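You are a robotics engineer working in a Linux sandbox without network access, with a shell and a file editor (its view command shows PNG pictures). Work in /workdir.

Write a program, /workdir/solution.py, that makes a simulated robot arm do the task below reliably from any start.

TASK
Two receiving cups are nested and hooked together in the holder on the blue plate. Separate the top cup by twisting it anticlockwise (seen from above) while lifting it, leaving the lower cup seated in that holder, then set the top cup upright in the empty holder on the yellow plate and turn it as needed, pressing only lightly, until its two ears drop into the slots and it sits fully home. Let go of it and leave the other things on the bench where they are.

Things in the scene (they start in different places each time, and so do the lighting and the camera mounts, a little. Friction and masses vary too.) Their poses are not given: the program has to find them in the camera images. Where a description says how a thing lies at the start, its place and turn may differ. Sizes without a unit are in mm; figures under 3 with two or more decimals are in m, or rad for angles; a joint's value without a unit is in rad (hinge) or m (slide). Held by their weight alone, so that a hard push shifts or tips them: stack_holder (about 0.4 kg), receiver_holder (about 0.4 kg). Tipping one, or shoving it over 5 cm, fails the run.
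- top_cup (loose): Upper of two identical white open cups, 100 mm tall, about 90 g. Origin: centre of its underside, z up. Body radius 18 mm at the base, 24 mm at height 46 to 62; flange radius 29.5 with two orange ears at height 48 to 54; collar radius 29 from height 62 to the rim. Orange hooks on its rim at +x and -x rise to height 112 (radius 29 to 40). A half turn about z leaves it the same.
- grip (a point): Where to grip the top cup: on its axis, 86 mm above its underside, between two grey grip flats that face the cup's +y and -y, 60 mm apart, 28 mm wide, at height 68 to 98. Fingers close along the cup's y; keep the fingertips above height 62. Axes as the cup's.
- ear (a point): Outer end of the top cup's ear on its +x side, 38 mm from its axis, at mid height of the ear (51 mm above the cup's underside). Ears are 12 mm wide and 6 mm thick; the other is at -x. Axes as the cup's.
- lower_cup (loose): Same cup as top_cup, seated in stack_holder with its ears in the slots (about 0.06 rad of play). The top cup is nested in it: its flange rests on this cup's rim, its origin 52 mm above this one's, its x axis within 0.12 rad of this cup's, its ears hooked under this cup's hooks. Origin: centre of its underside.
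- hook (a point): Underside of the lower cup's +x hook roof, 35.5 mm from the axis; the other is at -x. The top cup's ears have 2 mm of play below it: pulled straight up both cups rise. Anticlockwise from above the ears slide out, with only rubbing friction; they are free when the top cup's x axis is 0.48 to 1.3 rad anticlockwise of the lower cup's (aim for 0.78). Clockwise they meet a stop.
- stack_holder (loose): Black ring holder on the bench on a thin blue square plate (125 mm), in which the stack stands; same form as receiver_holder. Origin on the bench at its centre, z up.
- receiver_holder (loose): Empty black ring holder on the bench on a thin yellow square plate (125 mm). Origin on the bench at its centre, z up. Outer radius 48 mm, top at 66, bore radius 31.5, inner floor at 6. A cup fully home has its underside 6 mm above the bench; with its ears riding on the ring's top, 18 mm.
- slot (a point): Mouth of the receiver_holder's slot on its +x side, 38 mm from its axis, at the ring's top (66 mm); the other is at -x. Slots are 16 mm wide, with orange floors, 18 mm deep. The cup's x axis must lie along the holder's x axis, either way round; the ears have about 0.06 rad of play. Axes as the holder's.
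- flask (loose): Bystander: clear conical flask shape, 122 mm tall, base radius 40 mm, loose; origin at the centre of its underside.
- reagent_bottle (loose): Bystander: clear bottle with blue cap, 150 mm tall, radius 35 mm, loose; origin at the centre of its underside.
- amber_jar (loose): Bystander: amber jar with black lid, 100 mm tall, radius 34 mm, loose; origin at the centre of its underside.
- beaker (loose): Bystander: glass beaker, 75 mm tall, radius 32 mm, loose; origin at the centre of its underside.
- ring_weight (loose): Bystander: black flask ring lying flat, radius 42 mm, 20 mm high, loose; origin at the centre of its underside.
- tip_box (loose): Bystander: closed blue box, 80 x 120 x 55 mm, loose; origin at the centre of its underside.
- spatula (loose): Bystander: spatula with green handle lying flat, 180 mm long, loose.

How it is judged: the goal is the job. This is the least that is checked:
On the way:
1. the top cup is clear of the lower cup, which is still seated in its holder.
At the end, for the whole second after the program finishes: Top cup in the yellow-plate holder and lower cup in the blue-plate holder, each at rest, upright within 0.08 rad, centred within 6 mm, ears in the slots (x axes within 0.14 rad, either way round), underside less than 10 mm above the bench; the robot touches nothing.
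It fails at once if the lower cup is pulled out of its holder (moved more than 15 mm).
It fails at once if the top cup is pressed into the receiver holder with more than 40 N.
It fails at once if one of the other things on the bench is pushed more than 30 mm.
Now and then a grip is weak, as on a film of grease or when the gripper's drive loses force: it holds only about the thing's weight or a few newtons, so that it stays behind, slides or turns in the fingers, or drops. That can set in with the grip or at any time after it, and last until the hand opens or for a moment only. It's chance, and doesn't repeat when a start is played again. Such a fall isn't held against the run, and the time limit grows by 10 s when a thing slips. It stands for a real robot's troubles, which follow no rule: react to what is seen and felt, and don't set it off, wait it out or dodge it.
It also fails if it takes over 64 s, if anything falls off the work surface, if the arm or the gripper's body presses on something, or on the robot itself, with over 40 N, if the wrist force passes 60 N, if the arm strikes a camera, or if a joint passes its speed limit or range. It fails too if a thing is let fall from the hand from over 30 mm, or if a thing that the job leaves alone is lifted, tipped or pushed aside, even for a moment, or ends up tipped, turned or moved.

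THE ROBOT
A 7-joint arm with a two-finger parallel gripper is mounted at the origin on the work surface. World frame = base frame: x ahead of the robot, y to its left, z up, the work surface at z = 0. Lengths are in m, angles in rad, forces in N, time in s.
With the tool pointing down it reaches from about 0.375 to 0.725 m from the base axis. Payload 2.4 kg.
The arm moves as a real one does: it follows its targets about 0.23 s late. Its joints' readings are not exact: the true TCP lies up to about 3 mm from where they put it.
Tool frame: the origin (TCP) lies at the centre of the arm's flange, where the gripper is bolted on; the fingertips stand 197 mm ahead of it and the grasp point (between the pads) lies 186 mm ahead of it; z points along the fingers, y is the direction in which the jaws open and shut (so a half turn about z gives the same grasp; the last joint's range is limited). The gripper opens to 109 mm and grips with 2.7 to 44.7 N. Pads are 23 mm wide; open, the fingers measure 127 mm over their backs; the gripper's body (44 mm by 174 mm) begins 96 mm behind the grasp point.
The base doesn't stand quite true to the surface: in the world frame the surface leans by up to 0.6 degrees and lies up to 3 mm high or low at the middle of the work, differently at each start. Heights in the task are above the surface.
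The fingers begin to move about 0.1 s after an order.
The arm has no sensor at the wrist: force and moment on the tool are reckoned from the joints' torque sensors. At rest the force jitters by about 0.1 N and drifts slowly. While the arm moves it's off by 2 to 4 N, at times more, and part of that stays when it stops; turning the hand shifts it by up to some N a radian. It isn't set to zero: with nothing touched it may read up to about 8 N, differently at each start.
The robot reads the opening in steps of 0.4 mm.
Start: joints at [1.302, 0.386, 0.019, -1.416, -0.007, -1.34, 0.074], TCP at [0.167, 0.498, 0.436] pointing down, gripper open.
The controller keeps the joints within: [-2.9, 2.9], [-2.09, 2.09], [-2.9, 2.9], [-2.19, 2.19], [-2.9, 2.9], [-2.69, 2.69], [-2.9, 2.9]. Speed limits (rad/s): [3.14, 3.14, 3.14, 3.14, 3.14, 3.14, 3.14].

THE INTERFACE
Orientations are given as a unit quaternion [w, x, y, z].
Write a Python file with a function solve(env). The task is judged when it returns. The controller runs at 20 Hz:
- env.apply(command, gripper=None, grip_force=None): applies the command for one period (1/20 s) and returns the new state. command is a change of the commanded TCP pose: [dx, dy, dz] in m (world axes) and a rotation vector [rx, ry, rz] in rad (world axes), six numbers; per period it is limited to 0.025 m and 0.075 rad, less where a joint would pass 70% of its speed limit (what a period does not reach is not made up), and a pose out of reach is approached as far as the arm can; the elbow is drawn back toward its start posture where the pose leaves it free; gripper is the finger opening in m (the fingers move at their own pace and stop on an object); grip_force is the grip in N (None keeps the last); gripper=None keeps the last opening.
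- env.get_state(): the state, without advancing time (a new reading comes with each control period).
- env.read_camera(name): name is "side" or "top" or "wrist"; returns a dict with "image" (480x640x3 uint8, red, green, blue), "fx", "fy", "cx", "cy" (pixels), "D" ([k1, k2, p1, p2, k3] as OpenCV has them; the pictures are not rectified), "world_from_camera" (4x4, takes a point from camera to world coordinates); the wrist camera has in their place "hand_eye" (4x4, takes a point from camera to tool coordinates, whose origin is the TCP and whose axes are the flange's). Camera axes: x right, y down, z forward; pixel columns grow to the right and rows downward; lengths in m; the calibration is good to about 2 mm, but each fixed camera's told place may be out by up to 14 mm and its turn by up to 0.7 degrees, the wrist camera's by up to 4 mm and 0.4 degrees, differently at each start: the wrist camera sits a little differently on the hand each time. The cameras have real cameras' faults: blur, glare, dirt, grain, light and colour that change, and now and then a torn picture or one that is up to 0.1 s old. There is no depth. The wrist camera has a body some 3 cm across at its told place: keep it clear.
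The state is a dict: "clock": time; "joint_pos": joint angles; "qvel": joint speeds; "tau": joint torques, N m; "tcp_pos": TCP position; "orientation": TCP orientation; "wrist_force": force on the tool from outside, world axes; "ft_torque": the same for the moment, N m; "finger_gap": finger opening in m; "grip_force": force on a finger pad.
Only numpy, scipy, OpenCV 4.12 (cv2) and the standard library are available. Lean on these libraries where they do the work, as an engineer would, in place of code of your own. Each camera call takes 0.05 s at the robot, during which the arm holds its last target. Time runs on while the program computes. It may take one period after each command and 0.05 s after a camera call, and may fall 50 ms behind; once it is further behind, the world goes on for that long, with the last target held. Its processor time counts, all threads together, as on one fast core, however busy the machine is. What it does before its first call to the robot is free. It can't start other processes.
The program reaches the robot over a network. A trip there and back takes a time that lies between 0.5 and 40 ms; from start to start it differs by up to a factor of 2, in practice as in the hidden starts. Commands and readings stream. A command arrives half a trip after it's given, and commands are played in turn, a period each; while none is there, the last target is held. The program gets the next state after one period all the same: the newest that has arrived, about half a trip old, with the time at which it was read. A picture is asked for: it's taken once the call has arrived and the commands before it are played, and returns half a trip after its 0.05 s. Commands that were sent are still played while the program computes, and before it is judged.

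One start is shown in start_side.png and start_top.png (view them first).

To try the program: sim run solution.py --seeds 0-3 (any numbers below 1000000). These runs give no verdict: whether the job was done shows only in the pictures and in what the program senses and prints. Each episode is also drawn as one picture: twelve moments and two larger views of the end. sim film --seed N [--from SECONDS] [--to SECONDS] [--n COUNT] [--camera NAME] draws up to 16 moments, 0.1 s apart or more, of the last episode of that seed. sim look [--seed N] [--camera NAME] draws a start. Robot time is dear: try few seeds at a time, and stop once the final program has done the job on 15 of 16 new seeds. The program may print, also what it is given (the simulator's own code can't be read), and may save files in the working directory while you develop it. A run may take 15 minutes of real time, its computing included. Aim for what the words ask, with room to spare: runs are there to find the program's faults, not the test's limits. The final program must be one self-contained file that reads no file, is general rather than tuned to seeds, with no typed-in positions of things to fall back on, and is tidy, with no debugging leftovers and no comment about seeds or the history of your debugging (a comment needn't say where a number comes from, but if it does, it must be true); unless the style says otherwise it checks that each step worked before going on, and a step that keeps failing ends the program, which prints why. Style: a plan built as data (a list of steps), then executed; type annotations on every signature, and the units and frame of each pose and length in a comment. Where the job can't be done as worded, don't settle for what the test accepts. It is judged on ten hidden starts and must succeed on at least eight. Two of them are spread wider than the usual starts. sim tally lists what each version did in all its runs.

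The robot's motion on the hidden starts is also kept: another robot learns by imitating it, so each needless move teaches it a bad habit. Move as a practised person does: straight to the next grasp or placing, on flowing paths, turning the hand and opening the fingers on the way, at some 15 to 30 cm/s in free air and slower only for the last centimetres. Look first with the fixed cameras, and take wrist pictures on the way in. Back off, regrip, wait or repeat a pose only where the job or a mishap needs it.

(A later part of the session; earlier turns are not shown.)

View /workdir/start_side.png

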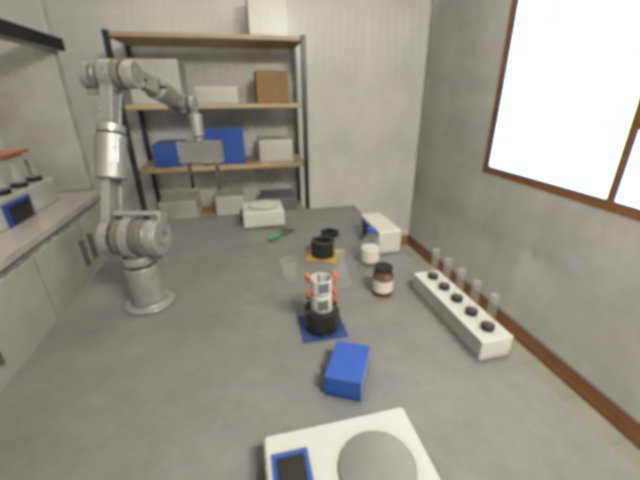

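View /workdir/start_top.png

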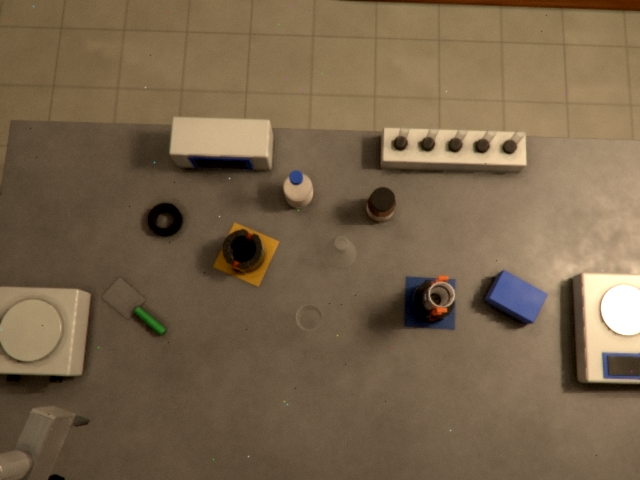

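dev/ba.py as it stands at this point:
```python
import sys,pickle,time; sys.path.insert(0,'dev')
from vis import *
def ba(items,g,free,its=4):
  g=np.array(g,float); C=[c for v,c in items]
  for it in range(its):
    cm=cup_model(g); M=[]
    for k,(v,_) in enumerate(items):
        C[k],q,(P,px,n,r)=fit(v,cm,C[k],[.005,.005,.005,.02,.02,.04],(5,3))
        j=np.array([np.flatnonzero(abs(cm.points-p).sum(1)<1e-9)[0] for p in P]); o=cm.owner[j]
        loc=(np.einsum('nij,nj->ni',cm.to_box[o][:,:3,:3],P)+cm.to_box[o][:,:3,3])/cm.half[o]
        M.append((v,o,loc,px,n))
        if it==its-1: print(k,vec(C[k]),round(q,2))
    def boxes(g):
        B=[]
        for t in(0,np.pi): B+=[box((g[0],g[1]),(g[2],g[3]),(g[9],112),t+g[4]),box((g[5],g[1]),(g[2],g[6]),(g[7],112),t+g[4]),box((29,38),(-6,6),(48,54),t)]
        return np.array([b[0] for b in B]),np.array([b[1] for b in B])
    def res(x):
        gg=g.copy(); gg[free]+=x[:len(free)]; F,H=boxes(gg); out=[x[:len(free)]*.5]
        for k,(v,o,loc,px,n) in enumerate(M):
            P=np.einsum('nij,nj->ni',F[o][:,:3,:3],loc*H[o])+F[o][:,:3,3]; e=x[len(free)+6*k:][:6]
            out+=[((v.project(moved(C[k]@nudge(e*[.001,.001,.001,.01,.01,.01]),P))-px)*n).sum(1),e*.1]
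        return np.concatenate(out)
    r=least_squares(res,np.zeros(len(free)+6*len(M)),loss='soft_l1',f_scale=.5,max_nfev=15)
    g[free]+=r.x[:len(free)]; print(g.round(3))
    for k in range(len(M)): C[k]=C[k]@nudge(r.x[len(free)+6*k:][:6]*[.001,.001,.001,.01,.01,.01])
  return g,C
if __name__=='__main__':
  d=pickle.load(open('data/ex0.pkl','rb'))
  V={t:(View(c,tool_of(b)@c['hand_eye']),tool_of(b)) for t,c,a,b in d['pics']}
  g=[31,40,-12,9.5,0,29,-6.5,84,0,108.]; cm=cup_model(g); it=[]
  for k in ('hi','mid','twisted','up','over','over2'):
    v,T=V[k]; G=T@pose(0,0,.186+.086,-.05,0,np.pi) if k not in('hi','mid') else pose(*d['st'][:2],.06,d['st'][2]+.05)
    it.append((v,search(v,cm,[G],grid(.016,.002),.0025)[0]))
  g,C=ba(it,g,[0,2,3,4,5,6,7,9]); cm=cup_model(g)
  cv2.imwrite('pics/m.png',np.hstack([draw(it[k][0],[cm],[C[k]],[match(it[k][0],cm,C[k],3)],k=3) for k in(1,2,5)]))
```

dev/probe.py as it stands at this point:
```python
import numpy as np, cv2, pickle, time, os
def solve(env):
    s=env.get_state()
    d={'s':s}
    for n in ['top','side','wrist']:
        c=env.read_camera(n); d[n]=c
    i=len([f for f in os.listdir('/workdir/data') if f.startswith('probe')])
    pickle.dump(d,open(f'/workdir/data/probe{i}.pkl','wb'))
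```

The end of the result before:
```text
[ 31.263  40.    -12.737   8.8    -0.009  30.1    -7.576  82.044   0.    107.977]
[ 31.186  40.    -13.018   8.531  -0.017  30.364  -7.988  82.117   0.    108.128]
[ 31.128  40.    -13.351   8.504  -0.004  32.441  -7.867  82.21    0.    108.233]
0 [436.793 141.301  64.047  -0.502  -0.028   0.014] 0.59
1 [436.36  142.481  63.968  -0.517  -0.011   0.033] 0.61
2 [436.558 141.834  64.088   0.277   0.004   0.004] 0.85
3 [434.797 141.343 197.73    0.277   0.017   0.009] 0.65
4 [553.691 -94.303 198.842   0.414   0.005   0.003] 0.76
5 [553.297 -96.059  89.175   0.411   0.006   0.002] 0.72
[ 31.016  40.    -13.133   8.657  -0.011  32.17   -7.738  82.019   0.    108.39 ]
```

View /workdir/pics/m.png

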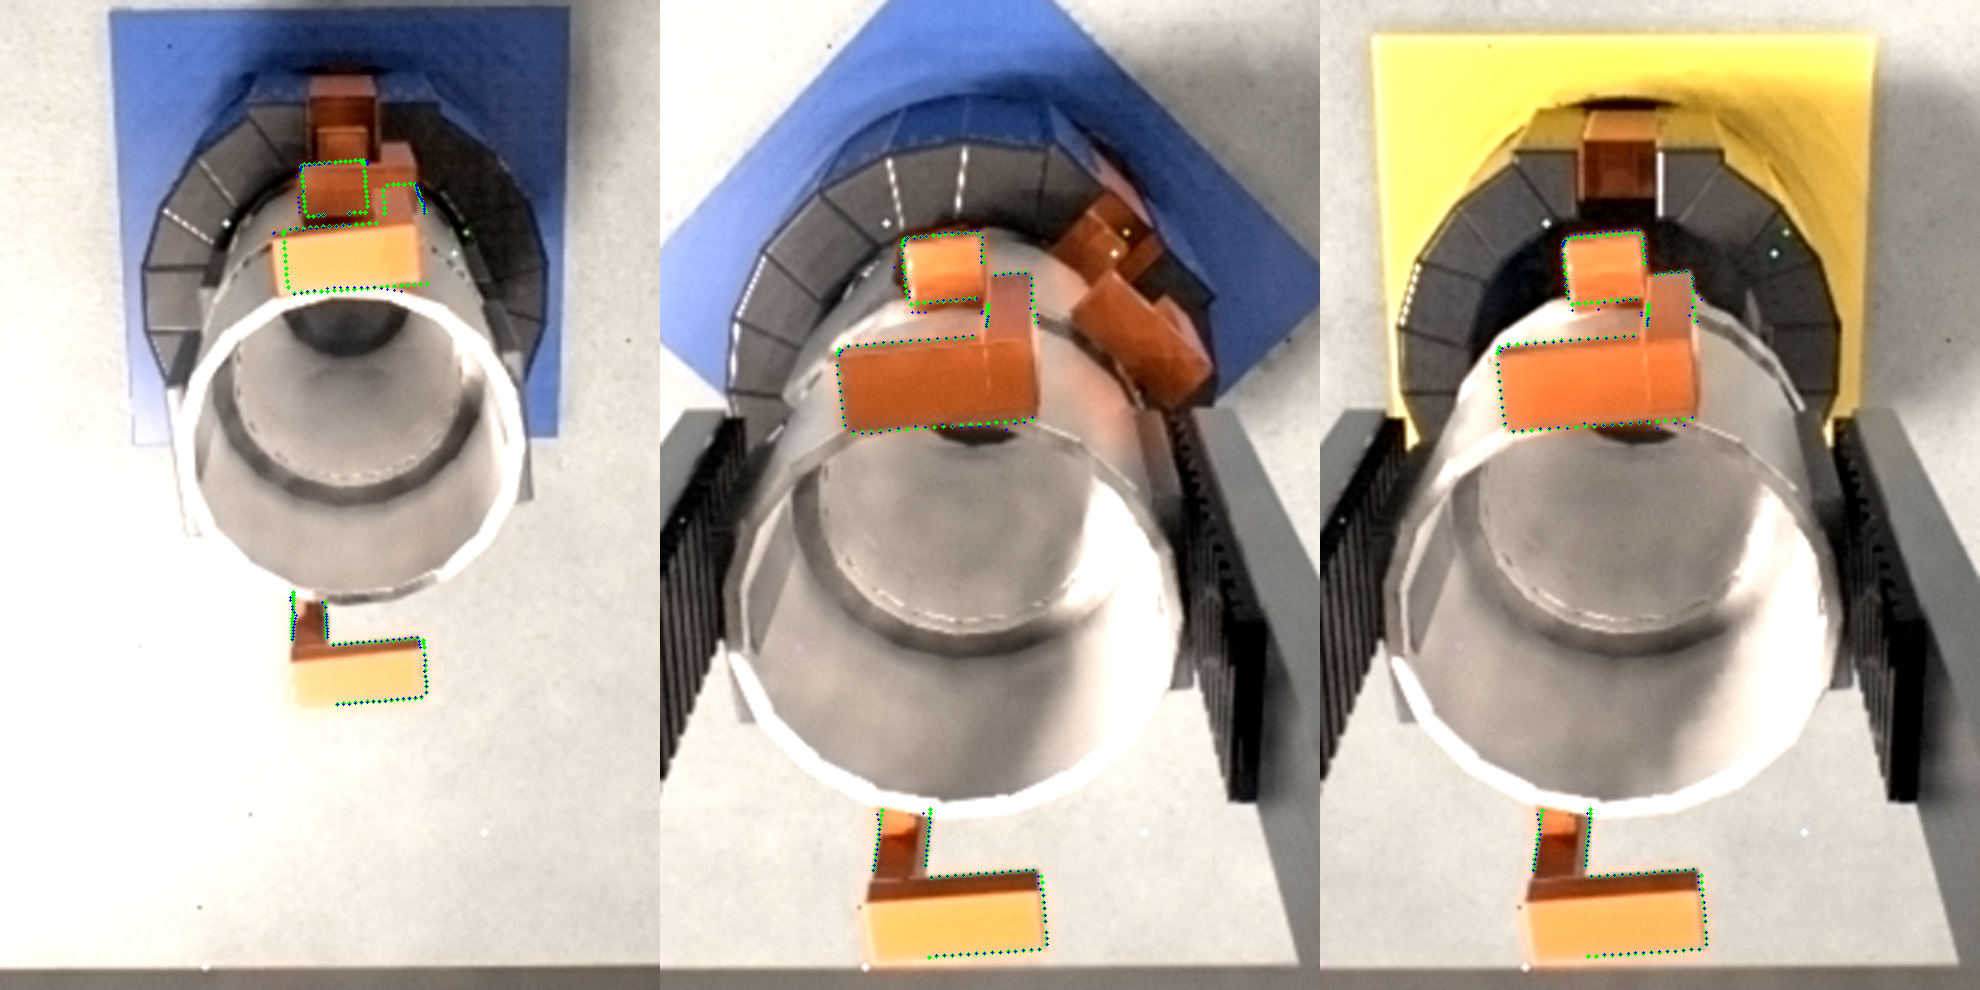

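```bash
cd /workdir; cat > solution.py <<'E'
"""Unhook the top cup of a stack and seat it in the empty holder.

Units are m, rad, s and N unless a comment says otherwise. A pose is a 4x4 matrix, in the world
frame unless a comment says otherwise. The hand frame has its origin at the grasp point, x along
the tool's x and z back toward the flange, so it is upright when the tool points down.
"""
from __future__ import annotations

import itertools
from dataclasses import dataclass
from typing import Any, Callable, Sequence

import cv2
import numpy as np
from scipy.spatial.transform import Rotation

Array = np.ndarray
inv = np.linalg.inv
cv2.setNumThreads(1)

# Heights in m above the cup's underside, in the cup's frame.
GRIP_HEIGHT = 0.086
HOOK_TOP = 0.112
# Heights in m of the cup's underside above the bench.
HOME = 0.006  # fully home in a holder
RIDING = 0.018  # ears on the ring's top
NESTED = 0.058  # nested in the lower cup
CLEAR = 0.124  # clear of the lower cup's hooks
CARRY = 0.168  # clear of the tallest bystander
# Turns in rad of the top cup, anticlockwise from the stack holder's x axis.
FREE_FROM, FREE_AIM, FREE_TO = 0.56, 0.78, 1.2

OPEN_GAP = 0.086  # m between the pads, round the 60 mm flats
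GRIP_FORCE = 14.0  # N; the cup slides in the pads before it can be pressed hard
PRESS_LIMIT = 6.0  # N, world z
SPEED = 0.27  # m/s in free air
TURN_SPEED = 1.1  # rad/s
MIN_RADIUS = 0.39  # m from the base axis, world xy
PERIOD = 0.05  # s
LAG = 0.23  # s by which the arm follows its target
PICTURE_AGE = 0.045  # s from a picture's exposure to the state read after it

ALL, LEVEL, HEIGHT = [0, 1, 2, 3, 4, 5], [0, 1, 3, 4, 5], [2]  # axes of a pose vector


class StepFailed(Exception):
    """A step's check did not pass; the message says why."""


# ---------------------------------------------------------------- geometry

def pose(x: float = 0.0, y: float = 0.0, z: float = 0.0,
         yaw: float = 0.0, pitch: float = 0.0, roll: float = 0.0) -> Array:
    """Pose from a position (m) and z-y-x Euler angles (rad)."""
    frame = np.eye(4)
    frame[:3, :3] = Rotation.from_euler("ZYX", [yaw, pitch, roll]).as_matrix()
    frame[:3, 3] = x, y, z
    return frame


def vector(frame: Array) -> Array:
    """The pose vector [x, y, z, yaw, pitch, roll] (m, rad) of a pose."""
    return np.r_[frame[:3, 3], Rotation.from_matrix(frame[:3, :3]).as_euler("ZYX")]


def moved(frame: Array, points: Array) -> Array:
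    """Points (m) given in `frame`, expressed in that frame's parent."""
    return points @ frame[..., :3, :3].swapaxes(-1, -2) + frame[..., None, :3, 3]


def wrapped(angle: float, period: float = np.pi) -> float:
    """The angle (rad) nearest to zero among those a whole number of periods apart."""
    return (angle + period / 2) % period - period / 2


def facing(frame: Array, yaw: float) -> Array:
    """The pose or its half turn about its own z, whichever is nearer to `yaw` (rad, world)."""
    return frame if frame[:2, 0] @ (np.cos(yaw), np.sin(yaw)) >= 0 else frame @ pose(yaw=np.pi)


def grid(radius: float, step: float, heights: Sequence[float] = (0.0,)) -> Array:
    """Offsets (m) on a square grid in xy, at each of the heights."""
    line = np.arange(-radius, radius + step / 2, step)
    return np.array(list(itertools.product(line, line, heights)))


HAND_IN_TOOL = pose(z=0.186, roll=np.pi)  # tool frame
CUP_IN_HAND = pose(z=-GRIP_HEIGHT)  # hand frame, for a true grip


# ---------------------------------------------------------------- vision

class View:
    """A picture with the pose of the camera that took it."""

    def __init__(self, shot: dict[str, Any], camera: Array) -> None:
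        self.shot = shot
        self.eye = camera[:3, 3]  # m, world
        self.to_camera = inv(camera)
        self.rgb = cv2.GaussianBlur(shot["image"], (5, 5), 0.7).astype(np.float32)
        self.bench = np.median(self.rgb[::8, ::8].reshape(-1, 3), axis=0) + 1

    def project(self, points: Array) -> Array:
        """Pixels of world points (m)."""
        shot, local = self.shot, moved(self.to_camera, points)
        xy = local[..., :2] / np.maximum(local[..., 2:], 0.01)
        r2 = np.minimum(xy[..., :1] ** 2 + xy[..., 1:] ** 2, 2.0)
        xy = xy * (1 + shot["D"][0] * r2 + shot["D"][1] * r2 * r2)
        return xy * (shot["fx"], shot["fy"]) + (shot["cx"], shot["cy"])

    def sample(self, pixels: Array) -> Array:
        """Colours at a 2-D array of pixels, scaled so that the grey bench is (1, 1, 1)."""
        return cv2.remap(self.rgb, pixels.astype(np.float32), None, cv2.INTER_LINEAR,
                         borderMode=cv2.BORDER_REPLICATE) / self.bench


class Model:
    """Boxes of one colour, whose outline is matched to pictures.

    `boxes` are (low, high) corners in mm in the model's frame, `colour` weighs red, green and
    blue so that the boxes stand out, `spacing` (m) is that of the points along their edges, and
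    `solid` tells which points (m, model frame) lie inside something that hides them.
    """

    def __init__(self, boxes: Sequence[Any], colour: Sequence[float], spacing: float,
                 solid: Callable[[Array], Array]) -> None:
        self.corners = np.sort(np.array(boxes, float), axis=1) / 1000
        self.colour, self.solid = np.array(colour, np.float32), solid
        rows, axes = [], np.eye(3)
        for (low, high), (a, b, c) in itertools.product(self.corners, itertools.permutations(range(3))):
            half = (high - low) / 2
            count = int(2 * half[c] / spacing)
            stations = (np.arange(count) - (count - 1) / 2) * spacing
            for face, other, t in itertools.product((axes[a], -axes[a]), (axes[b], -axes[b]), stations):
                rows.append((low + half + (face + other) * half + t * axes[c], face, other))
        self.points, self.face, self.other = np.array(rows).swapaxes(0, 1)

    def outline(self, view: View, frame: Array) -> tuple[Array, Array]:
        """Visible outline points (m) and unit outward directions, both in the model's frame."""
        eye = (view.eye - frame[:3, 3]) @ frame[:3, :3]
        rays = self.points - eye
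        rim = ((rays * self.face).sum(1) < 0) & ((rays * self.other).sum(1) > 0)
        points, rays = self.points[rim], rays[rim] / np.linalg.norm(rays[rim], axis=1, keepdims=True)
        outward = np.cross(rays, np.cross(self.face[rim], self.other[rim]))
        outward /= np.linalg.norm(outward, axis=1, keepdims=True)
        slabs = (self.corners[:, :, None] - eye) / (points + 0.001 * outward - eye + 1e-12)
        against_box = (slabs.min(1).max(-1) < slabs.max(1).min(-1)).any(0)
        hidden = self.solid(points[:, None] - rays[:, None] * np.arange(0.002, 0.1, 0.005)[:, None])
        keep = ~against_box & ~hidden.any(1)
        return points[keep], outward[keep]


def inside_cup(points: Array) -> Array:
    """Which points (m, cup frame) lie within the cup's body."""
    radius = np.interp(points[..., 2], [0, 0.046, 0.048, 0.1], [0.018, 0.024, 0.0295, 0.029], 0, 0)
    return np.hypot(points[..., 0], points[..., 1]) < radius


def inside_ring(points: Array) -> Array:
    """Which points (m, holder frame) lie within the holder's ring."""
    return (np.hypot(points[..., 0], points[..., 1]) < 0.05) & (points[..., 2] < 0.066)


def behind_pads(points: Array) -> Array:
    """Which points (m, tool frame) are not on the inner faces of the fully open pads."""
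    return (abs(points[..., 1]) > 0.0575) | ((points[..., 2] < 0.152) & (abs(points[..., 1]) > 0.0544))


ORANGE_PARTS = np.array([((31, -13.5, 108), (40, 8.5, 112)),  # hook roof; mm, cup frame
                         ((31, -13.5, 82), (40, -8, 108)),  # hook post
                         ((29, -6, 48), (38, 6, 54))])  # ear
PLATE = [((-62.5, -62.5, 0), (62.5, 62.5, 2))]  # mm, holder frame
PAD = np.array([((-11, 54.5, 150), (11, 58.5, 197))])  # fully open; mm, tool frame
CUP = Model([*ORANGE_PARTS, *ORANGE_PARTS * (-1, -1, 1)], (1, -0.6, -0.4), 0.001, inside_cup)
BLUE_PLATE = Model(PLATE, (-1, 0, 1), 0.003, inside_ring)
YELLOW_PLATE = Model(PLATE, (0.5, 0.5, -1), 0.003, inside_ring)
PADS = Model([*PAD, *PAD * (1, -1, 1)], (-0.3, -0.59, -0.11), 0.001, behind_pads)

# How far a fit may stray from its guess: x, y, z (m) and turns about them (rad), model frame.
ON_BENCH = (0.01, 0.01, 0.01, 0.001, 0.001, 0.1)
STANDING = (0.005, 0.005, 0.003, 0.002, 0.002, 0.1)
HELD = (0.005, 0.005, 0.003, 0.005, 0.02, 0.03)
SHIFTED = (0.003, 0.003, 0.003, 1e-4, 1e-4, 1e-4)


def search(view: View, model: Model, guesses: Sequence[Array], offsets: Array,
           depth: float) -> tuple[Array, float]:
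    """The guess, shifted by one of the offsets (m, world), with most contrast over its outline.

    The contrast (-1 to 1, also returned) is taken from `depth` (m) inside to as far outside.
    """
    best, best_score = guesses[0], -1.0
    for guess in guesses:
        points, outward = model.outline(view, guess)
        some = slice(None, None, max(1, len(points) // 40))
        pairs = points[some] + np.array([-depth, depth])[:, None, None] * outward[some]
        probes = moved(guess, pairs.reshape(-1, 3)) + offsets[:, None]
        inner, outer = np.split(view.sample(view.project(probes)) @ model.colour, 2, axis=1)
        scores = np.tanh((inner - outer) / 0.4).mean(1)
        if scores.max() > best_score:
            best, best_score = guess.copy(), float(scores.max())
            best[:3, 3] += offsets[scores.argmax()]
    return best, best_score


def edge_offsets(view: View, model: Model, pixels: Array, normals: Array, reach: int) -> Array:
    """Distance (px) along each normal to the model's edge, NaN where none lies within reach (px).

    Colour picks the edge; brightness, which is much sharper in the pictures, places it.
    """
    steps = np.arange(-reach - 3, reach + 4)
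    rgb = view.sample(pixels[:, None] + normals[:, None] * steps[:, None])
    tint, luma = rgb @ model.colour, rgb @ (0.3, 0.59, 0.11)
    drop = np.maximum(tint[:, :-4] - tint[:, 4:], 0)
    edge = drop * (abs(luma[:, 1:-3] - luma[:, 3:-1]) + 0.08 * drop)
    rows, peak = np.arange(len(pixels)), (edge[:, 1:-1] * (1 - 0.5 * (steps[3:-3] / reach) ** 2)).argmax(1) + 1
    before, top, after = (edge[rows, peak + k] for k in (-1, 0, 1))
    strong = drop[rows, peak] > max(0.05, 0.2 * np.percentile(drop[rows, peak], 75))
    offsets = steps[peak + 2] + 0.5 * (before - after) / np.minimum(before - 2 * top + after, -1e-9)
    framed = ((pixels > 4) & (pixels < (635, 475))).all(1)
    return np.where(strong & framed & (top >= np.maximum(before, after)), offsets, np.nan)


def fit(view: View, model: Model, guess: Array, freedom: Sequence[float]) -> tuple[Array, float]:
    """The pose near `guess` whose outline lies on the picture's edges, and the share that does."""
    frame, strayed, share = guess, np.zeros(6), 0.0
    prior = np.diag(np.array(freedom) ** -2.0)
    for reach in (7, 5, 3, 3):
        points, outward = model.outline(view, frame)
        pixels = view.project(moved(frame, points))
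        slope = (view.project(moved(frame, points[:, None] + 1e-5 * np.eye(3))) - pixels[:, None]) / 1e-5
        normals = np.einsum("nij,ni->nj", slope, outward)
        normals /= np.linalg.norm(normals, axis=1, keepdims=True) + 1e-9
        offsets = edge_offsets(view, model, pixels, normals, reach)
        seen = np.isfinite(offsets)
        if seen.sum() < 12:
            return guess, 0.0
        push = np.einsum("nij,nj->ni", slope, normals)[seen]
        jacobian, step = np.c_[push, np.cross(points[seen], push)], np.zeros(6)
        for scale in np.maximum(reach / np.array([1.5, 2.5, 4, 6]), 0.7):
            weighted = jacobian.T / (1 + ((offsets[seen] - jacobian @ step) / scale) ** 2)
            step = np.linalg.solve(weighted @ jacobian + prior, weighted @ offsets[seen] - prior @ strayed)
        share = float((abs(offsets[seen] - jacobian @ step) < 1.2).sum() / len(points))
        frame, strayed = frame @ pose(*step[:3], *step[:2:-1]), strayed + step
    return frame, share


def find_holder(view: View, plate: Model, mark_height: float) -> Array:
    """Pose of the holder on that plate, from a picture of the whole bench.

    The orange marks at `mark_height` (m above the bench) tell its x axis from its y axis.
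    """
    cell = 0.005  # m, world xy
    x, y = np.meshgrid(np.arange(0.15, 0.87, cell), np.arange(-0.62, 0.62, cell))
    rgb = view.sample(view.project(np.dstack([x, y, 0 * x])))
    tint = np.clip(rgb @ plate.colour / (rgb.mean(2) + 0.15), 0, 0.3).astype(np.float32)
    u, v = np.meshgrid(*2 * [np.arange(-20, 21) * cell])
    ring, core = np.hypot(u, v) > 0.052, np.hypot(u, v) < 0.03
    matches = []
    for yaw in np.arange(0, np.pi / 2, np.pi / 24):
        side = np.maximum(abs(u * np.cos(yaw) + v * np.sin(yaw)), abs(v * np.cos(yaw) - u * np.sin(yaw)))
        square = np.clip((0.0625 - side) / cell + 0.5, 0, 1)
        on, off = square * ring, (1 - square) * (side < 0.078)
        kernel = on / on.sum() - off / off.sum() - 0.5 * core / core.sum()
        _, score, _, (column, row) = cv2.minMaxLoc(cv2.filter2D(tint, -1, kernel.astype(np.float32)))
        matches.append((score, x[row, column], y[row, column], 0.0, yaw))
    score, *place = max(matches)
    holder, share = fit(view, plate, pose(*place), (0.005, 0.005, 1e-4, 1e-4, 1e-4, 0.1))
    if score < 0.06 or share < 0.3:
        raise StepFailed("a holder's plate is not to be seen")
    marks = np.array(list(itertools.product((-0.039, -0.035, 0.035, 0.039), (-0.004, 0, 0.004), [mark_height])))
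    ways = np.array([holder, holder @ pose(yaw=np.pi / 2)])
    rgb = view.sample(view.project(moved(ways, marks)))
    return ways[((rgb[..., 0] - rgb[..., 1]) / (rgb.mean(2) + 0.15)).mean(1).argmax()]


# ---------------------------------------------------------------- motion

@dataclass
class Stroke:
    """One smooth change of the hand's pose vector. Strokes add up, so that they blend."""

    change: Array  # m and rad, world
    start: float  # s
    duration: float  # s

    def progress(self, time: float) -> float:
        """Share done at `time` (s): speed rises and falls as a cosine, and is steady between."""
        ramp = min(0.5, self.duration / 2)
        since = min(max(time - self.start, 0.0), self.duration)
        near = min(since, self.duration - since)
        way = near - ramp / 2 if near > ramp else (near - np.sin(np.pi * near / ramp) * ramp / np.pi) / 2
        share = way / (self.duration - ramp)
        return share if since <= self.duration / 2 else 1 - share


class Arm:
    """Streams the sum of the strokes to the robot, and takes wrist pictures on the way."""

    def __init__(self, env: Any) -> None:
        self.env = env
        self.states: list[dict[str, Any]] = [env.get_state()]
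        self.origin = vector(self.hand())  # pose vector before the first stroke
        self.sent = self.hand() @ inv(HAND_IN_TOOL)  # commanded tool pose
        self.strokes: list[Stroke] = []
        self.trim = np.zeros(3)  # m, world: how far the hand stands from where it is sent
        self.trimming = False
        self.gap: float | None = None  # m, ordered finger opening
        self.mount = np.eye(4)  # correction to the wrist camera's told pose, tool frame

    @property
    def state(self) -> dict[str, Any]:
        return self.states[-1]

    @property
    def now(self) -> float:
        return self.state["clock"]

    @property
    def goal(self) -> Array:
        """Pose vector of the hand once all strokes are done."""
        return self.planned(np.inf)

    def planned(self, time: float) -> Array:
        """Pose vector of the hand's target at `time` (s)."""
        return self.origin + sum(stroke.change * stroke.progress(time) for stroke in self.strokes)

    def hand(self, index: int = -1) -> Array:
        """Measured pose of the hand in one of the states."""
        tool = np.eye(4)
        tool[:3, :3] = Rotation.from_quat(self.states[index]["orientation"], scalar_first=True).as_matrix()
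        tool[:3, 3] = self.states[index]["tcp_pos"]
        return tool @ HAND_IN_TOOL

    def shift(self, change: Sequence[float], duration: float, delay: float = 0.0) -> float:
        """Add a stroke (pose vector change) after `delay` (s); returns the time at which it ends."""
        self.strokes.append(Stroke(np.array(change, float), self.now + delay, duration))
        return self.now + delay + duration

    def glide(self, target: Array, axes: Sequence[int], least: float, delay: float = 0.0) -> float:
        """Head for the hand pose `target` along `axes`, taking at least `least` (s)."""
        change = np.zeros(6)
        change[axes] = (vector(target) - self.goal)[axes]
        change[3] = wrapped(change[3], 2 * np.pi)
        cruise = max(np.linalg.norm(change[:3]) / SPEED, np.linalg.norm(change[3:]) / TURN_SPEED)
        return self.shift(change, max(least, cruise + min(cruise, 0.5)), delay)

    def travel(self, target: Array, delay: float = 0.0) -> float:
        """Glide level to over `target`, bowing outward where the straight way is too near the base."""
        line = np.linspace(self.goal[:2], target[:2, 3], 21)
        end = self.glide(target, LEVEL, 0.5, delay)
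        radii = np.linalg.norm(line, axis=1)
        bow = line[radii.argmin()] * (min(MIN_RADIUS, radii[0], radii[-1]) / radii.min() - 1)
        half = (end - self.now - delay) / 2
        self.shift([*bow, 0, 0, 0, 0], half, delay)
        self.shift([*-bow, 0, 0, 0, 0], half, delay + half)
        return end

    def halt(self, back: float = 0.0) -> None:
        """Drop all strokes and hold the target of `back` (s) ago."""
        self.origin, self.strokes = self.planned(self.now + PERIOD - back), []

    def tick(self, lead: float = 0.0) -> None:
        """Send one period's command, `lead` (s) ahead of the plan."""
        target = self.planned(self.now + PERIOD + lead) - np.r_[self.trim, 0, 0, 0]
        tool = pose(*target) @ inv(HAND_IN_TOOL)
        step = tool[:3, 3] - self.sent[:3, 3]
        turn = Rotation.from_matrix(tool[:3, :3] @ self.sent[:3, :3].T).as_rotvec()
        share = 1 / max(1.0, np.linalg.norm(step) / 0.024, np.linalg.norm(turn) / 0.074)
        self.sent[:3, 3] += share * step
        self.sent[:3, :3] = Rotation.from_rotvec(share * turn).as_matrix() @ self.sent[:3, :3]
        self.states.append(self.env.apply(share * np.r_[step, turn], self.gap, GRIP_FORCE))
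        if self.trimming:
            quiet = abs(self.planned(self.now) - self.planned(self.now - 2 * LAG))[:3] < 0.004
            self.trim += 0.1 * quiet * (self.hand()[:3, 3] - self.planned(self.now - LAG)[:3])

    def run_until(self, time: float) -> None:
        """Keep streaming until the clock is at `time` (s)."""
        while self.now < time - PERIOD / 2:
            self.tick()

    def look(self) -> tuple[View, Array]:
        """A wrist picture and the hand's pose when it was taken."""
        self.tick(lead=PERIOD * 0.6)
        shot = self.env.read_camera("wrist")
        self.states.append(self.env.get_state())
        before, after = self.hand(-2), self.hand(-1)
        share = PICTURE_AGE / max(self.now - self.states[-2]["clock"], PERIOD)
        hand = after @ pose(*share * vector(inv(after) @ before))
        self.tick()
        return View(shot, hand @ inv(HAND_IN_TOOL) @ self.mount @ shot["hand_eye"]), hand


# ---------------------------------------------------------------- the job

class Job:
    """The steps of the job, and what is known of the scene."""

    def __init__(self, env: Any) -> None:
        self.env, self.arm = env, Arm(env)
        self.stack = self.receiver = self.cup = np.eye(4)  # poses; set by the survey
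        self.held = CUP_IN_HAND  # the cup's pose in the hand frame

    def see_holder(self, view: View, plate: Model, guess: Array, radius: float) -> Array | None:
        """The holder's pose in a wrist picture, if it is seen within `radius` (m) of the guess."""
        start, score = search(view, plate, [guess], grid(radius, 0.004), 0.004)
        holder, share = fit(view, plate, start, ON_BENCH)
        LOG("holder", holder, score, share, view, plate)
        return pose(*vector(holder)[:4]) if share > 0.35 else None

    def see_standing_cup(self, view: View, guess: Array, turn: float) -> Array | None:
        """The cup's pose in a wrist picture, if it stands near the guess, within `turn` (rad)."""
        guesses = [guess @ pose(yaw=yaw) for yaw in np.arange(-turn, turn + 0.01, 0.08)]
        start, score = search(view, CUP, guesses, grid(0.004, 0.002), 0.0025)
        cup, share = fit(view, CUP, start, STANDING)
        LOG("standing", cup, score, share, view, CUP)
        return pose(*vector(cup)[:4]) if share > 0.35 else None

    def see_held_cup(self, view: View, hand: Array) -> bool:
        """Update the cup's pose in the hand from a wrist picture; False if it is not seen there."""
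        cup, share = fit(view, CUP, hand @ self.held, HELD)
        score = 0
        if share < 0.55:
            guesses = [hand @ self.held @ pose(z=GRIP_HEIGHT) @ pose(pitch=pitch) @ CUP_IN_HAND
                       for pitch in (0.0, -0.1, 0.1)]
            start, score = search(view, CUP, guesses, grid(0.004, 0.002, np.arange(-0.024, 0.005, 0.004)), 0.0025)
            cup, share = max((cup, share), fit(view, CUP, start, HELD), key=lambda found: found[1])
        LOG("held", cup, score, share, view, CUP, inv(hand) @ cup)
        if share > 0.4:
            self.held = inv(hand) @ cup
        return share > 0.4

    def survey(self) -> None:
        """Find both holders from above, and true up the wrist camera on the open fingers."""
        shot = self.env.read_camera("top")
        view = View(shot, shot["world_from_camera"])
        self.stack = find_holder(view, BLUE_PLATE, NESTED + HOOK_TOP)
        self.receiver = find_holder(view, YELLOW_PLATE, 0.05)
        self.cup = self.stack @ pose(z=NESTED)
        LOG("top", self.stack, 0, 0, view, BLUE_PLATE)
        LOG("top", self.receiver, 0, 0, view, YELLOW_PLATE)
        shot = self.env.read_camera("wrist")
        view = View(shot, shot["hand_eye"])  # in the tool frame
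        start, _ = search(view, PADS, [np.eye(4)], grid(0.006, 0.0015, (-0.003, 0.0, 0.003)), 0.001)
        pads, share = fit(view, PADS, start, SHIFTED)
        LOG("pads", pads, 0, share, view, PADS)
        if share < 0.5:
            raise StepFailed("the fingers are not to be seen in the wrist picture")
        self.arm.mount = inv(pads)
        self.arm.tick()

    def reach(self) -> None:
        """Swing over the cup and sink round it, correcting the aim from wrist pictures."""
        arm = self.arm
        self.cup = facing(self.cup, np.arctan2(self.cup[1, 3], self.cup[0, 3]) - 0.2)
        arm.gap = OPEN_GAP
        arm.run_until(arm.travel(self.cup) - 0.6)
        for _ in range(5):
            stack = self.see_holder(arm.look()[0], BLUE_PLATE, self.stack, 0.036)
            if stack is not None:
                break
        else:
            raise StepFailed("the blue plate is not in the wrist picture")
        error = stack[:2, 3] - self.stack[:2, 3]
        self.receiver[:2, 3] += error
        stack[2, 3] = 0.0
        self.cup = stack @ inv(self.stack) @ self.cup
        self.stack = stack
        arm.trimming = True
        arm.glide(self.cup, LEVEL, 0.5)
        end = arm.glide(self.cup @ inv(CUP_IN_HAND), HEIGHT, 1.25)
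        seen = False
        for left in (0.6, 0.25, 0.0, -0.2):
            if left <= 0 and seen:
                break
            arm.run_until(end - left - 2 * PERIOD)
            view, _ = arm.look()
            stack = self.see_holder(view, BLUE_PLATE, self.stack, 0.012)
            if stack is not None:
                self.cup, self.stack = stack @ inv(self.stack) @ self.cup, stack
            cup = self.see_standing_cup(view, self.cup, 0.16)
            seen = cup is not None
            if seen:
                self.cup = cup
                done = arm.glide(cup @ inv(CUP_IN_HAND), ALL, 0.3)
        if not seen:
            raise StepFailed("the cup is not between the fingers")
        arm.run_until(done - 0.1)

    def grip(self) -> None:
        """Close the fingers on the flats."""
        arm = self.arm
        arm.gap, deadline = 0.04, arm.now + 1.5
        while arm.now < deadline:
            arm.tick()
            gaps = [state["finger_gap"] for state in arm.states[-2:]]
            if gaps[1] < 0.07:
                arm.trimming = False
                if abs(gaps[1] - gaps[0]) < 0.0005:
                    break
        if not 0.056 < arm.state["finger_gap"] < 0.064:
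            raise StepFailed(f"the fingers stopped {arm.state['finger_gap'] * 1000:.0f} mm apart")
        self.held = CUP_IN_HAND

    def twist(self) -> None:
        """Turn the cup anticlockwise, rising within the hooks' play, until its ears are free."""
        arm = self.arm
        turned = wrapped(arm.goal[3] - vector(self.stack)[3])
        end = arm.shift([0, 0, 0.001, FREE_AIM - turned, 0, 0], 1.1)
        arm.run_until(end - 0.2)
        while arm.now < end + 0.5:
            view, hand = arm.look()
            if self.see_held_cup(view, hand):
                if FREE_FROM < wrapped(vector(inv(self.stack) @ hand @ self.held)[3]) < FREE_TO:
                    return
        raise StepFailed("the cup did not turn with the hand")

    def lift(self) -> None:
        """Draw the cup straight up out of the lower one."""
        arm = self.arm
        end = arm.glide(self.stack @ pose(z=CARRY) @ inv(self.held), HEIGHT, 0.95)
        arm.run_until(end - 0.55)
        before = self.held
        if not (self.see_held_cup(*arm.look()) or self.see_held_cup(*arm.look())):
            raise StepFailed("the cup stayed behind")
        if before[2, 3] - self.held[2, 3] > 0.004:
            raise StepFailed("the cup slides in the fingers")

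    def aim(self, height: float) -> Array:
        """The hand pose that holds the cup in line with the receiver, `height` (m) above the bench."""
        return self.receiver @ pose(z=height) @ inv(self.held)

    def carry(self) -> None:
        """Carry the cup over the bystanders to the receiver, turning its ears to the slots."""
        arm = self.arm
        self.receiver = facing(self.receiver, np.arctan2(self.receiver[1, 3], self.receiver[0, 3]) + 0.2)
        while (pose(*arm.planned(arm.now + 2 * PERIOD)) @ self.held)[2, 3] < self.stack[2, 3] + CLEAR:
            arm.tick()
        arm.run_until(arm.travel(self.aim(CARRY)) - 0.5)
        for _ in range(5):
            view, hand = arm.look()
            receiver = self.see_holder(view, YELLOW_PLATE, self.receiver, 0.024)
            if receiver is not None and self.see_held_cup(view, hand):
                receiver[2, 3] = self.stack[2, 3]
                self.receiver = receiver
                return
        raise StepFailed("the cup and the yellow plate are not both in the wrist picture")

    def seat(self) -> None:
        """Lower the cup into the receiver, lining it up from pictures that show both."""
        arm = self.arm
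        arm.trimming = True
        arm.glide(self.aim(RIDING), LEVEL, 0.45)
        end = arm.glide(self.aim(RIDING + 0.010), HEIGHT, 1.1)
        for left in (0.5, 0.1, -0.15):
            arm.run_until(end - left - 2 * PERIOD)
            view, hand = arm.look()
            receiver = self.see_holder(view, YELLOW_PLATE, self.receiver, 0.008)
            if self.see_held_cup(view, hand) and receiver is not None:
                self.receiver = receiver
                arm.glide(self.aim(RIDING), LEVEL, 0.25)
        end = arm.glide(self.aim(HOME), HEIGHT, 0.9)
        rest = np.median([state["wrist_force"][2] for state in arm.states[-4:]])
        while arm.now < end + 0.05:
            arm.tick()
            if arm.state["wrist_force"][2] - rest > PRESS_LIMIT:
                arm.halt(LAG + PERIOD)
                break
        arm.trimming = False
        view, hand = arm.look()
        receiver = self.see_holder(view, YELLOW_PLATE, self.receiver, 0.004)
        self.see_held_cup(view, hand)
        LOG("seated", inv(receiver) @ hand @ self.held, 0, 0, None, None)
        if (inv(receiver) @ hand @ self.held)[2, 3] > 0.012:
            raise StepFailed("the ears ride on the ring")

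    def release(self) -> None:
        """Open the fingers, draw the hand up and see that the cup sits home."""
        arm = self.arm
        arm.gap = OPEN_GAP
        arm.run_until(arm.now + 0.1)
        end = arm.shift([0, 0, 0.07, 0, 0, 0], 0.8)
        arm.run_until(end)
        view, _ = arm.look()
        receiver = self.see_holder(view, YELLOW_PLATE, self.receiver, 0.008)
        cup = self.see_standing_cup(view, receiver @ pose(z=HOME), 0.08)
        LOG("final", inv(receiver) @ cup, 0, 0, None, None)


def LOG(*a): pass


def solve(env: Any) -> None:
    job = Job(env)
    for step in (job.survey, job.reach, job.grip, job.twist, job.lift, job.carry, job.seat, job.release):
        LOG("step " + step.__name__)
        try:
            step()
        except StepFailed as why:
            print(step.__name__, why)
            for _ in range(6):
                job.arm.look()
            return
E
cat > dev/wrap.py <<'E'

# ---- dev wrapper
import pickle as _pk, os as _os, traceback as _tb
_solve=solve; _L=[]; _E=[None]
class _Env:
    def __init__(s,e): s.e=e; s.log=[]; s.pics=[]; s.t=0
    def get_state(s): return s.e.get_state()
    def apply(s,c,g=None,f=None):
        if _HOOK: c,g,f=_HOOK(s,c,g,f)
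        st=s.e.apply(c,g,f); s.log.append((st,np.array(c),g)); s.t=st['clock']; return st
    def read_camera(s,n):
        a=s.e.get_state(); c=s.e.read_camera(n); s.pics.append((n,c,a,s.e.get_state())); return c
_HOOK=None
def LOG(tag,T=None,score=0,share=0,view=None,model=None,rel=None):
    name={id(CUP):'CUP',id(BLUE_PLATE):'BLUE_PLATE',id(YELLOW_PLATE):'YELLOW_PLATE',id(PADS):'PADS'}.get(id(model))
    k=[i for i,p in enumerate(_E[0].pics) if view is not None and p[1] is view.shot]
    _L.append(dict(t=_E[0].t,tag=tag,T=None if T is None else T.copy(),score=score,share=share,pic=k[0] if k else None,cam=None if view is None else inv(view.to_camera),model=name,rel=rel))
def solve(env):
    e=_Env(env); _E[0]=e; _L.clear()
    try: _solve(e)
    except Exception: print(_tb.format_exc())
    finally:
        i=len([f for f in _os.listdir('/workdir/data') if f.startswith('run')])
        _pk.dump(dict(log=e.log,pics=e.pics,ev=_L),open(f'/workdir/data/run{i}.pkl','wb'))
        f=[x for x in _L if x['tag']=='final']
        print('run',i,'t',round(e.t,1),'final',np.round(vector(f[-1]['T'])*[1e3,1e3,1e3,1,1,1],2)[:4] if f else None)
E
cat > dev/go.sh <<'E'
cd /workdir; cat solution.py dev/wrap.py $2 > dev/logged.py; sim run dev/logged.py --seeds $1 | grep -v 'printed:' | sed 's/peaks (.*limit): //'
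E
cat > dev/rep.py <<'E'
import sys,pickle; sys.path.insert(0,'/workdir')
from solution import *
import solution as S
np.set_printoptions(suppress=True,linewidth=200)
def mm(T): return (vector(T)*[1e3,1e3,1e3,1,1,1]).round(3)
def load(i): return pickle.load(open(f'/workdir/data/run{i}.pkl','rb'))
if __name__=='__main__':
  d=load(sys.argv[1]); ims={}
  for e in d['ev']:
    print(f"{e['t']:.2f} {e['tag']:9s}",*(() if e['T'] is None else (e['pic'],' '.join(f'{x:8.1f}' for x in mm(e['T'])[:3]),mm(e['T'])[3:],f"{e['score']:.2f} {e['share']:.2f}",'' if e['rel'] is None else mm(e['rel']).round(2))))
    if e['pic'] is not None:
        c=d['pics'][e['pic']][1]; v=View(c,e['cam']); im=ims.setdefault(e['pic'],c['image'][...,::-1].copy())
        P,_=getattr(S,e['model']).outline(v,e['T'])
        for p in v.project(moved(e['T'],P)).round().astype(int):
            if 0<=p[0]<640 and 0<=p[1]<480: im[p[1],p[0]]=(0,255,0)
  for k,p in enumerate(d['pics']):
    ims.setdefault(k,p[1]['image'][...,::-1].copy()); cv2.putText(ims[k],f"{k} t={p[3]['clock']:.2f}",(5,20),0,.7,(0,0,255),2)
  L=[ims[k] for k in sorted(ims)]
  if len(sys.argv)>2: L=L[int(sys.argv[2]):][:16]
  L+=[0*L[0]]*(-len(L)%4)
  cv2.imwrite('/workdir/pics/m.png',np.vstack([np.hstack(L[i:i+4]) for i in range(0,len(L),4)]))
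E
cat > dev/tr.py <<'E'
from rep import *
d=load(sys.argv[1]); t0,t1=float(sys.argv[2]),float(sys.argv[3]); prev=None
for s,c,g in d['log']:
    T=np.eye(4); T[:3,:3]=Rotation.from_quat(s['orientation'],scalar_first=True).as_matrix(); T[:3,3]=s['tcp_pos']; h=mm(T@HAND_IN_TOOL)
    if prev is not None and t0<=s['clock']<=t1: print(f"{s['clock']:.2f}",' '.join(f'{x:7.1f}' for x in h[:3]),h[3:],f"v={np.linalg.norm(h[:3]-prev[1][:3])/(s['clock']-prev[0]):4.0f}",(c[:3]*1e3).round(1),s['wrist_force'].round(1),round(s['finger_gap']*1e3,1),round(s['grip_force'],1))
    prev=s['clock'],h
E
bash dev/go.sh 0; python3 dev/rep.py 0
```

View /workdir/pics/m.png

```text
seed 0: ran (11.29 s, 0.13 s of it while the program computed)
  {'wrist_N': 1.99, 'joint_speed': 0.31}
    run 0 t 10.0 final [-0.29 -2.46  2.69  0.01]
seed 0 drawn, picture: /workdir/pics/film_14_0.png
1 run
0.00 step survey
0.00 top       0    444.1    144.0      0.0 [ 2.55 -0.   -0.  ] 0.00 0.00 
0.00 top       0    555.5    -91.0      0.0 [ 0.313 -0.    -0.   ] 0.00 0.00 
0.00 pads      1     -2.2      0.5     -2.0 [-0. -0.  0.] 0.00 0.94 
0.30 step reach
2.02 holder    2    437.1    137.1     -2.0 [ 2.525 -0.     0.   ] 0.53 0.69 
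2.73 holder    3    437.1    143.1      1.5 [ 2.558 -0.    -0.   ] 0.58 0.92 
2.73 standing  3    436.2    140.5     60.3 [-0.493 -0.001  0.002] 0.55 0.73 
3.10 holder    4    436.5    143.2      0.9 [ 2.569 -0.    -0.   ] 0.62 0.87 
3.10 standing  4    436.7    140.1     61.4 [-0.488 -0.002  0.003] 0.47 0.73 
3.30 step grip
3.70 step twist
4.77 held      5    434.5    140.6     61.1 [0.044 0.013 0.014] 0.00 0.68 [ -2.49   1.74 -87.02  -0.01   0.01   0.02]
4.77 step lift
5.33 held      6    432.9    141.2     76.8 [0.199 0.015 0.027] 0.00 0.75 [ -2.6    2.94 -87.32  -0.01   0.01   0.03]
5.33 step carry
6.50 holder    7    552.0    -92.8     10.8 [ 0.318 -0.     0.   ] 0.68 0.86 
6.50 held      7    445.3    -23.3    172.1 [ 0.259 -0.004  0.002] 0.00 0.75 [ -1.3    2.53 -86.24  -0.02   0.01   0.02]
6.50 step seat
7.17 holder    8    550.2    -90.7      2.0 [ 0.323 -0.    -0.   ] 0.67 0.85 
7.17 held      8    551.5    -94.6    141.8 [ 0.32  -0.009 -0.002] 0.00 0.77 [ -0.87   2.7  -85.58  -0.01   0.     0.03]
7.58 holder    9    549.1    -91.8      1.9 [ 0.324  0.    -0.   ] 0.58 0.75 
7.58 held      9    552.2    -91.9     58.3 [ 0.326 -0.001  0.001] 0.00 0.84 [ -1.04   2.86 -85.82  -0.01   0.     0.03]
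7.80 holder    10    549.1    -92.0      2.9 [ 0.323 -0.     0.   ] 0.66 0.77 
7.80 held      10    550.8    -91.0     35.8 [ 0.324 -0.001 -0.001] 0.00 0.82 [ -0.98   2.97 -86.08  -0.01   0.     0.03]
8.92 holder    11    549.2    -92.2      3.0 [ 0.322 -0.     0.   ] 0.72 0.84 
8.92 held      11    549.2    -92.9      9.0 [ 0.324 -0.001 -0.007] 0.00 0.88 [ -1.06   2.63 -86.37  -0.01   0.     0.03]
8.92 seated    None     -0.2     -0.6      6.0 [ 0.002 -0.001 -0.007] 0.00 0.00 
8.92 step release
9.98 holder    12    549.1    -91.8      4.7 [ 0.324  0.    -0.   ] 0.79 0.99 
9.98 standing  12    549.6    -94.2      7.4 [ 0.33  -0.001  0.002] 0.65 0.74 
9.98 final     None     -0.3     -2.5      2.7 [0.007 0.    0.   ] 0.00 0.00
```

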